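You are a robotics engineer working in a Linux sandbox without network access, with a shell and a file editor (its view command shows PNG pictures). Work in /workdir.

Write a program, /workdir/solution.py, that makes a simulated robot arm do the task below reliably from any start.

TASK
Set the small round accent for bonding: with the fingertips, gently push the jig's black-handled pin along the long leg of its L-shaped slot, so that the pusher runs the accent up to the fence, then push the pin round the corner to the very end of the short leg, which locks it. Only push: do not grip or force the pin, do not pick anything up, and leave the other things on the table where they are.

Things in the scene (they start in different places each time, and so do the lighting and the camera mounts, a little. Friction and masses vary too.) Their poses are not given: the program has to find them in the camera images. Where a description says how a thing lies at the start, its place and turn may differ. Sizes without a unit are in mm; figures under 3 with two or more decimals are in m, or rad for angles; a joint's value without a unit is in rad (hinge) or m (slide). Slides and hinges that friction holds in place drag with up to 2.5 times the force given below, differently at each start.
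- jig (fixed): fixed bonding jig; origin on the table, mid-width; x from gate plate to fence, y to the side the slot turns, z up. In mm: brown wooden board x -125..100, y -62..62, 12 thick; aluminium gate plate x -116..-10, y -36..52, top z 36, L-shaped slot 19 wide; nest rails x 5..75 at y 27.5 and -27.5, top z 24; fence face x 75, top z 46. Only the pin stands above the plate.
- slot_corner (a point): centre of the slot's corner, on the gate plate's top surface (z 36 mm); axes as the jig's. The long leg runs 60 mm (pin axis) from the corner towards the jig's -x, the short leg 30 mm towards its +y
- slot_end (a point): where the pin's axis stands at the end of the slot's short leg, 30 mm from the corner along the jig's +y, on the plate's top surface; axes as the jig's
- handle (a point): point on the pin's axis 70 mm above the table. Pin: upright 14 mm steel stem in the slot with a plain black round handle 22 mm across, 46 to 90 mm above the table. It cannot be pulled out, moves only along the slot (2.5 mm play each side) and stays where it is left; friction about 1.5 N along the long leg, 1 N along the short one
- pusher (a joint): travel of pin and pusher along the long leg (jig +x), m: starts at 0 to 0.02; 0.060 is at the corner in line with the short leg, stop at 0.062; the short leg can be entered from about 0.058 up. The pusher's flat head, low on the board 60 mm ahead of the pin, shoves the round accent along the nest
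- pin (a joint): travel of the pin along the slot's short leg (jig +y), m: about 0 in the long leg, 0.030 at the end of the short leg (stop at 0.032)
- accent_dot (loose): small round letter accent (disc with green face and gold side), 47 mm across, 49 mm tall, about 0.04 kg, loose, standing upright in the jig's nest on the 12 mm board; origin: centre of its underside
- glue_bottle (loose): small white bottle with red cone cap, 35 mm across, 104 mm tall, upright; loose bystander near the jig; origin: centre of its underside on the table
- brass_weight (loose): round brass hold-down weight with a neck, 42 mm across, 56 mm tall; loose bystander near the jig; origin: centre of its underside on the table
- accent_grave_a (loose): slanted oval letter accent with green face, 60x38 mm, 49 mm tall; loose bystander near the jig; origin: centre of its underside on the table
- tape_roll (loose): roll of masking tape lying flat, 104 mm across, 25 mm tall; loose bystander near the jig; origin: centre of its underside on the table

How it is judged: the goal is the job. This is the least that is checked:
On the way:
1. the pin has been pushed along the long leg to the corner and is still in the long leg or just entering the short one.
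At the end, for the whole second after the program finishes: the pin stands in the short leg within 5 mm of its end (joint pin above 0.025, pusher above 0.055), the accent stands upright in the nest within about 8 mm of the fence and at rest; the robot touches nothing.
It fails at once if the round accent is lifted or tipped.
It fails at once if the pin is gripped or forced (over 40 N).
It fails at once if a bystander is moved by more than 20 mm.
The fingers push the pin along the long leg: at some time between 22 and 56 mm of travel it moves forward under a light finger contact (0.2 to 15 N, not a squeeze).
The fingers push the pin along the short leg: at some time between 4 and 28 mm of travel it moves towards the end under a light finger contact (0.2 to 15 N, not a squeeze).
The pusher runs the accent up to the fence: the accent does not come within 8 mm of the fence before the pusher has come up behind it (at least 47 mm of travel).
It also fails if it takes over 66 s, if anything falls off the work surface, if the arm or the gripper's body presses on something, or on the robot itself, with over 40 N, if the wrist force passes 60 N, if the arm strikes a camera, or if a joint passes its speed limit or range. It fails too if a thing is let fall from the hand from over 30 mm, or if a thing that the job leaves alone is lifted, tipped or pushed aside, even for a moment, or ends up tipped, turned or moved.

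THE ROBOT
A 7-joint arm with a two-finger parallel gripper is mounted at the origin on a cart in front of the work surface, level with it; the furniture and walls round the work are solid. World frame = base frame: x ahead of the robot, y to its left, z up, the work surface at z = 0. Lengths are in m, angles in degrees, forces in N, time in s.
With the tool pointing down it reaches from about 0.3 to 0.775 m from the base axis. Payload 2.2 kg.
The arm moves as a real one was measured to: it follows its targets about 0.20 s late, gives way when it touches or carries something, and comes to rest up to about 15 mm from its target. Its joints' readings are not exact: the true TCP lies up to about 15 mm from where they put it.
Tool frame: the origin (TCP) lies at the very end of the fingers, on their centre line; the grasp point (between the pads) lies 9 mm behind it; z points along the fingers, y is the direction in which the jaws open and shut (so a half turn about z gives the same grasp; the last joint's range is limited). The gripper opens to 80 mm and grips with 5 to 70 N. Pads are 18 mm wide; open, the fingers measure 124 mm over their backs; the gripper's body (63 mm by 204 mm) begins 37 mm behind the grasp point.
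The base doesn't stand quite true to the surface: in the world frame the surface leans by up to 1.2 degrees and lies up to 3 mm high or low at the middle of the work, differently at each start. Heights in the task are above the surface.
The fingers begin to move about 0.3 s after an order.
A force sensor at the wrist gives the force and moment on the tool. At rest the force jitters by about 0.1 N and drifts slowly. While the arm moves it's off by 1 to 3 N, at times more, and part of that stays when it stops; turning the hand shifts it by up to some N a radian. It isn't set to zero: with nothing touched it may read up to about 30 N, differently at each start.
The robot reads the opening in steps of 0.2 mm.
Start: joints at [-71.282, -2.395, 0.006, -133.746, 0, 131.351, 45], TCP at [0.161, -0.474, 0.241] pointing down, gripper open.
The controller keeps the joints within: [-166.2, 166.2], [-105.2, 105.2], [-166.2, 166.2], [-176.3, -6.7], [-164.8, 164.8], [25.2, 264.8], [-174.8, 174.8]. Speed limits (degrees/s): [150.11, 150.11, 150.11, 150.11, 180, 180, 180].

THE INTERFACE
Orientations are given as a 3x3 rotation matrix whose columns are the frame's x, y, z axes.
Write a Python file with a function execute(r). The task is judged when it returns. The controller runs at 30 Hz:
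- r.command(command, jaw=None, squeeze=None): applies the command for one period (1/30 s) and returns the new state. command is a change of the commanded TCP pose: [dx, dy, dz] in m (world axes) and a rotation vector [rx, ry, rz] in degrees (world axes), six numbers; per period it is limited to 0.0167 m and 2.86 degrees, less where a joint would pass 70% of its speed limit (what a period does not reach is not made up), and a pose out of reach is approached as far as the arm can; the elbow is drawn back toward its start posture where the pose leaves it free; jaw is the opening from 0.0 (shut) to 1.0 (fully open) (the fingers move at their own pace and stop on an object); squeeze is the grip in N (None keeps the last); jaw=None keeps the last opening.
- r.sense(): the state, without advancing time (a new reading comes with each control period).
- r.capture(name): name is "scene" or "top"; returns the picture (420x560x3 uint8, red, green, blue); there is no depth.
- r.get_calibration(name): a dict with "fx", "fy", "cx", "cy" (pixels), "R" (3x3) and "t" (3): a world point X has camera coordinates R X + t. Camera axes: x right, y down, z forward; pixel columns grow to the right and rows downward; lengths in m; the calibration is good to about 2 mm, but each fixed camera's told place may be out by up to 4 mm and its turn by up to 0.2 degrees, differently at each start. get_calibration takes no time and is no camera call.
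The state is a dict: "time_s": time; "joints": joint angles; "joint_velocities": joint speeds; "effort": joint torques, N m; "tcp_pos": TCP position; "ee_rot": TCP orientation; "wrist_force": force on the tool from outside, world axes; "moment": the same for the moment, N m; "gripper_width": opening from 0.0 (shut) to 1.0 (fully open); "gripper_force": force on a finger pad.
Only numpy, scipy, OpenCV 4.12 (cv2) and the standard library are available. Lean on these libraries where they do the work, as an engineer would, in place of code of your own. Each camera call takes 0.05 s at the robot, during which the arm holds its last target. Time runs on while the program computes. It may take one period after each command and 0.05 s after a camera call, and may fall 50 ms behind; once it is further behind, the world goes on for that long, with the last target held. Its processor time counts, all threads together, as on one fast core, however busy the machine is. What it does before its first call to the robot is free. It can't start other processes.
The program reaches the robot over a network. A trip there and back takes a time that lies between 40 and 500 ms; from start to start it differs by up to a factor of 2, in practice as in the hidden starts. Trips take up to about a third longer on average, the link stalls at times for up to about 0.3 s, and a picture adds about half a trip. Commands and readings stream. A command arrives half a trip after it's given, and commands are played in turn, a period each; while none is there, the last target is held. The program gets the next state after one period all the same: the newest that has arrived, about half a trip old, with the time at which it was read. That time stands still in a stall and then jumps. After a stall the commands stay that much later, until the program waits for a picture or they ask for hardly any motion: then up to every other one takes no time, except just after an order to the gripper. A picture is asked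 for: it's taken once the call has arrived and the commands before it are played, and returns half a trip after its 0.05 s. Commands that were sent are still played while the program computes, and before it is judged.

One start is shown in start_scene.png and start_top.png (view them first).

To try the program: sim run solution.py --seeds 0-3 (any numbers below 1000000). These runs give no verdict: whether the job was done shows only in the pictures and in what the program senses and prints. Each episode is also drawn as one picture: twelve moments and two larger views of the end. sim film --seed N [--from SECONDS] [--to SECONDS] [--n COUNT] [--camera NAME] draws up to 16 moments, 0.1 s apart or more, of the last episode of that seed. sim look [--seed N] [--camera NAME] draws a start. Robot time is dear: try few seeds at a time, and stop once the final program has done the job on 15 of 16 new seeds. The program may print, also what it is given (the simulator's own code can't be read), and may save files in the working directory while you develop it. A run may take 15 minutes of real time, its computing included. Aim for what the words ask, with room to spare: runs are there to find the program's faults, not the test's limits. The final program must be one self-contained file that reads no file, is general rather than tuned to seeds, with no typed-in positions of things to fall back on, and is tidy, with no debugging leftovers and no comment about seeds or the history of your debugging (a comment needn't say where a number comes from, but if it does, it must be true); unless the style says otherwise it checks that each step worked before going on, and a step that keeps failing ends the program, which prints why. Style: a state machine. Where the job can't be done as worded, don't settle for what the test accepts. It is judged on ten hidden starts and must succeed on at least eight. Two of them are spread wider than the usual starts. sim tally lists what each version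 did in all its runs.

View /workdir/start_scene.png

View /workdir/start_top.png

```bash
cd /workdir; ls -la; sim --help; sim run --help; sim look --help; sim film --help; nproc; python3 -c "import cv2,scipy;print(cv2.__version__,scipy.__version__)"
```

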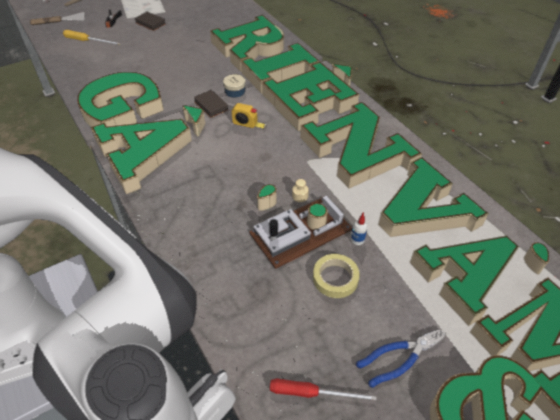

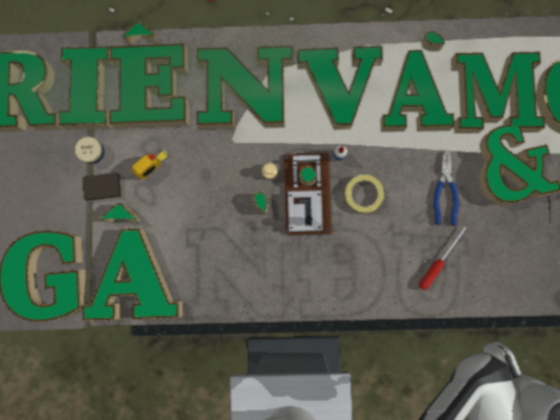

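```text
total 628
drwxr-xr-x  3 agent agent   4096 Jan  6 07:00 .
drwxr-xr-x 23 root  root    4096 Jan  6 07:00 ..
drwxr-xr-x  2 agent agent   4096 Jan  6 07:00 pics
-rw-r--r--  1 agent agent 339208 Jan  1  1970 start_scene.png
-rw-r--r--  1 agent agent 290425 Jan  1  1970 start_top.png
usage: sim [-h] {run,look,film,tally} ...

positional arguments:
  {run,look,film,tally}

options:
  -h, --help            show this help message and exit
usage: sim run [-h] [--seeds SEEDS] [--film] program

positional arguments:
  program

options:
  -h, --help     show this help message and exit
  --seeds SEEDS
  --film
usage: sim look [-h] [--seed SEED] [--camera CAMERA]

options:
  -h, --help       show this help message and exit
  --seed SEED
  --camera CAMERA
usage: sim film [-h] [--seed SEED] [--from START] [--to STOP] [--n N]
                [--camera CAMERA]

options:
  -h, --help       show this help message and exit
  --seed SEED
  --from START
  --to STOP
  --n N
  --camera CAMERA
4
4.12.0 1.16.1
```

```bash
cd /workdir; cat > grab.py <<'E'
import numpy as np, pickle, time, os
def execute(r):
    s=r.sense()
    d={'s':s}
    for n in('scene','top'):
        d[n]=r.capture(n); d[n+'_cal']=r.get_calibration(n)
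        print(n,d[n+'_cal'], r.sense()['time_s'])
    print(s)
    os.makedirs('data',exist_ok=True)
    k=len(os.listdir('data'))
    pickle.dump(d,open('data/g%d_%d.pkl'%(k,int(abs(d['top_cal']['t'][0])*1e6)),'wb'))
E
sim run grab.py --seeds 0-1; ls data pics; sim look --seed 2; sim look --seed 2 --camera top; ls pics
```

```text
seed 0: ran (1.97 s)
  peaks (forces smoothed over 0.04 s; joint_speed as a share of its limit): {'wrist_N': 0.1, 'joint_speed': 0.0}
  printed:
    scene {'fx': 495.47624692858705, 'fy': 495.47624692858705, 'cx': 277.79428519598497, 'cy': 213.6448386970023, 'R': array([[ 0.8646702 , -0.50157801, -0.02765786],
           [-0.39068535, -0.63685138, -0.66466929],
           [ 0.31576955,  0.58552525, -0.74662559]]), 't': array([-0.5005675 ,  0.25176724,  1.04470975])} 0.225
    top {'fx': 541.6944426161003, 'fy': 541.6944426161003, 'cx': 286.96402482848083, 'cy': 204.342919024628, 'R': array([[ 0.00407643, -0.99994962, -0.00917253],
           [-0.99367128, -0.00302083, -0.11228648],
           [ 0.11225311,  0.00957221, -0.99363354]]), 't': array([-5.61161594e-04,  5.96707191e-01,  1.43745245e+00])} 0.575
    {'time_s': 0.0, 'joints': array([-7.12818737e+01, -2.38085327e+00,  6.11074560e-03, -1.33774789e+02,
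           -1.07521524e-06,  1.31342321e+02,  4.50004794e+01]), 'joint_velocities': array([-0.04845882, -0.05580775, -0.03632215, -0.00655143,  0.01896623,
            0.07723469,  0.02117543]), 'effort': array([ -0.15162422, -26.5791794 ,  -0.10488323,  20.8894563 ,
             0.46082103,   2.3014597 ,   0.08485043]), 'tcp_pos': array([ 0.16041821, -0.47327726,  0.2408519 ]), 'ee_rot': array([[ 3.21004418e-01, -9.47077651e-01, -2.93389689e-04],
           [-9.47077268e-01, -3.21004552e-01,  8.51731297e-04],
           [-9.00835102e-04,  4.45319623e-06, -9.99999594e-01]]), 'wrist_force': array([  7.68727291,  14.79504078, -24.78297483]), 'moment': array([ 0.46342189, -0.00622857,  0.13889857]), 'gripper_force': 0.0, 'gripper_width': 1.0002857142857142}
seed 1: ran (2.22 s)
  peaks (forces smoothed over 0.04 s; joint_speed as a share of its limit): {'wrist_N': 0.04, 'joint_speed': 0.0}
  printed:
    scene {'fx': 495.47624692858705, 'fy': 495.47624692858705, 'cx': 277.79428519598497, 'cy': 213.6448386970023, 'R': array([[ 0.8651746 , -0.50121792, -0.01592208],
           [-0.38737316, -0.64782479, -0.65594594],
           [ 0.31845714,  0.57367555, -0.75463992]]), 't': array([-0.52296837,  0.2765177 ,  1.02877505])} 0.3
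    top {'fx': 541.6944426161003, 'fy': 541.6944426161003, 'cx': 286.96402482848083, 'cy': 204.342919024628, 'R': array([[-0.01921547, -0.99979209,  0.00682212],
           [-0.99711909,  0.01866242, -0.07352029],
           [ 0.07337769, -0.0082152 , -0.99727039]]), 't': array([-0.00706102,  0.56644941,  1.45396867])} 0.8
    {'time_s': 0.0, 'joints': array([-7.12816370e+01, -2.38095163e+00,  5.77930492e-03, -1.33775220e+02,
            6.70734317e-05,  1.31342938e+02,  4.50000090e+01]), 'joint_velocities': array([-3.75579168e-02, -6.43111383e-05,  5.33812341e-02,  4.69957656e-02,
            3.59516805e-02,  3.01640064e-02,  1.37350803e-02]), 'effort': array([  0.38406752, -26.65337336,   0.46508529,  20.89733666,
             0.50932644,   2.31296679,   0.08376985]), 'tcp_pos': array([ 0.16041738, -0.47327693,  0.24085047]), 'ee_rot': array([[ 3.21009890e-01, -9.47075797e-01, -2.90723037e-04],
           [-9.47075418e-01, -3.21010022e-01,  8.47398369e-04],
           [-8.95875495e-04,  3.31338425e-06, -9.99999599e-01]]), 'wrist_force': array([  2.2087803 , -14.09021149,  -6.3902385 ]), 'moment': array([ 0.02867776, -0.01239485,  0.02746485]), 'gripper_force': 0.0, 'gripper_width': 1.0002857142857142}
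2 run
data:
g0_561.pkl
g1_7061.pkl

pics:
picture: /workdir/pics/look_1.png
picture: /workdir/pics/look_2.png
look_1.png
look_2.png
```

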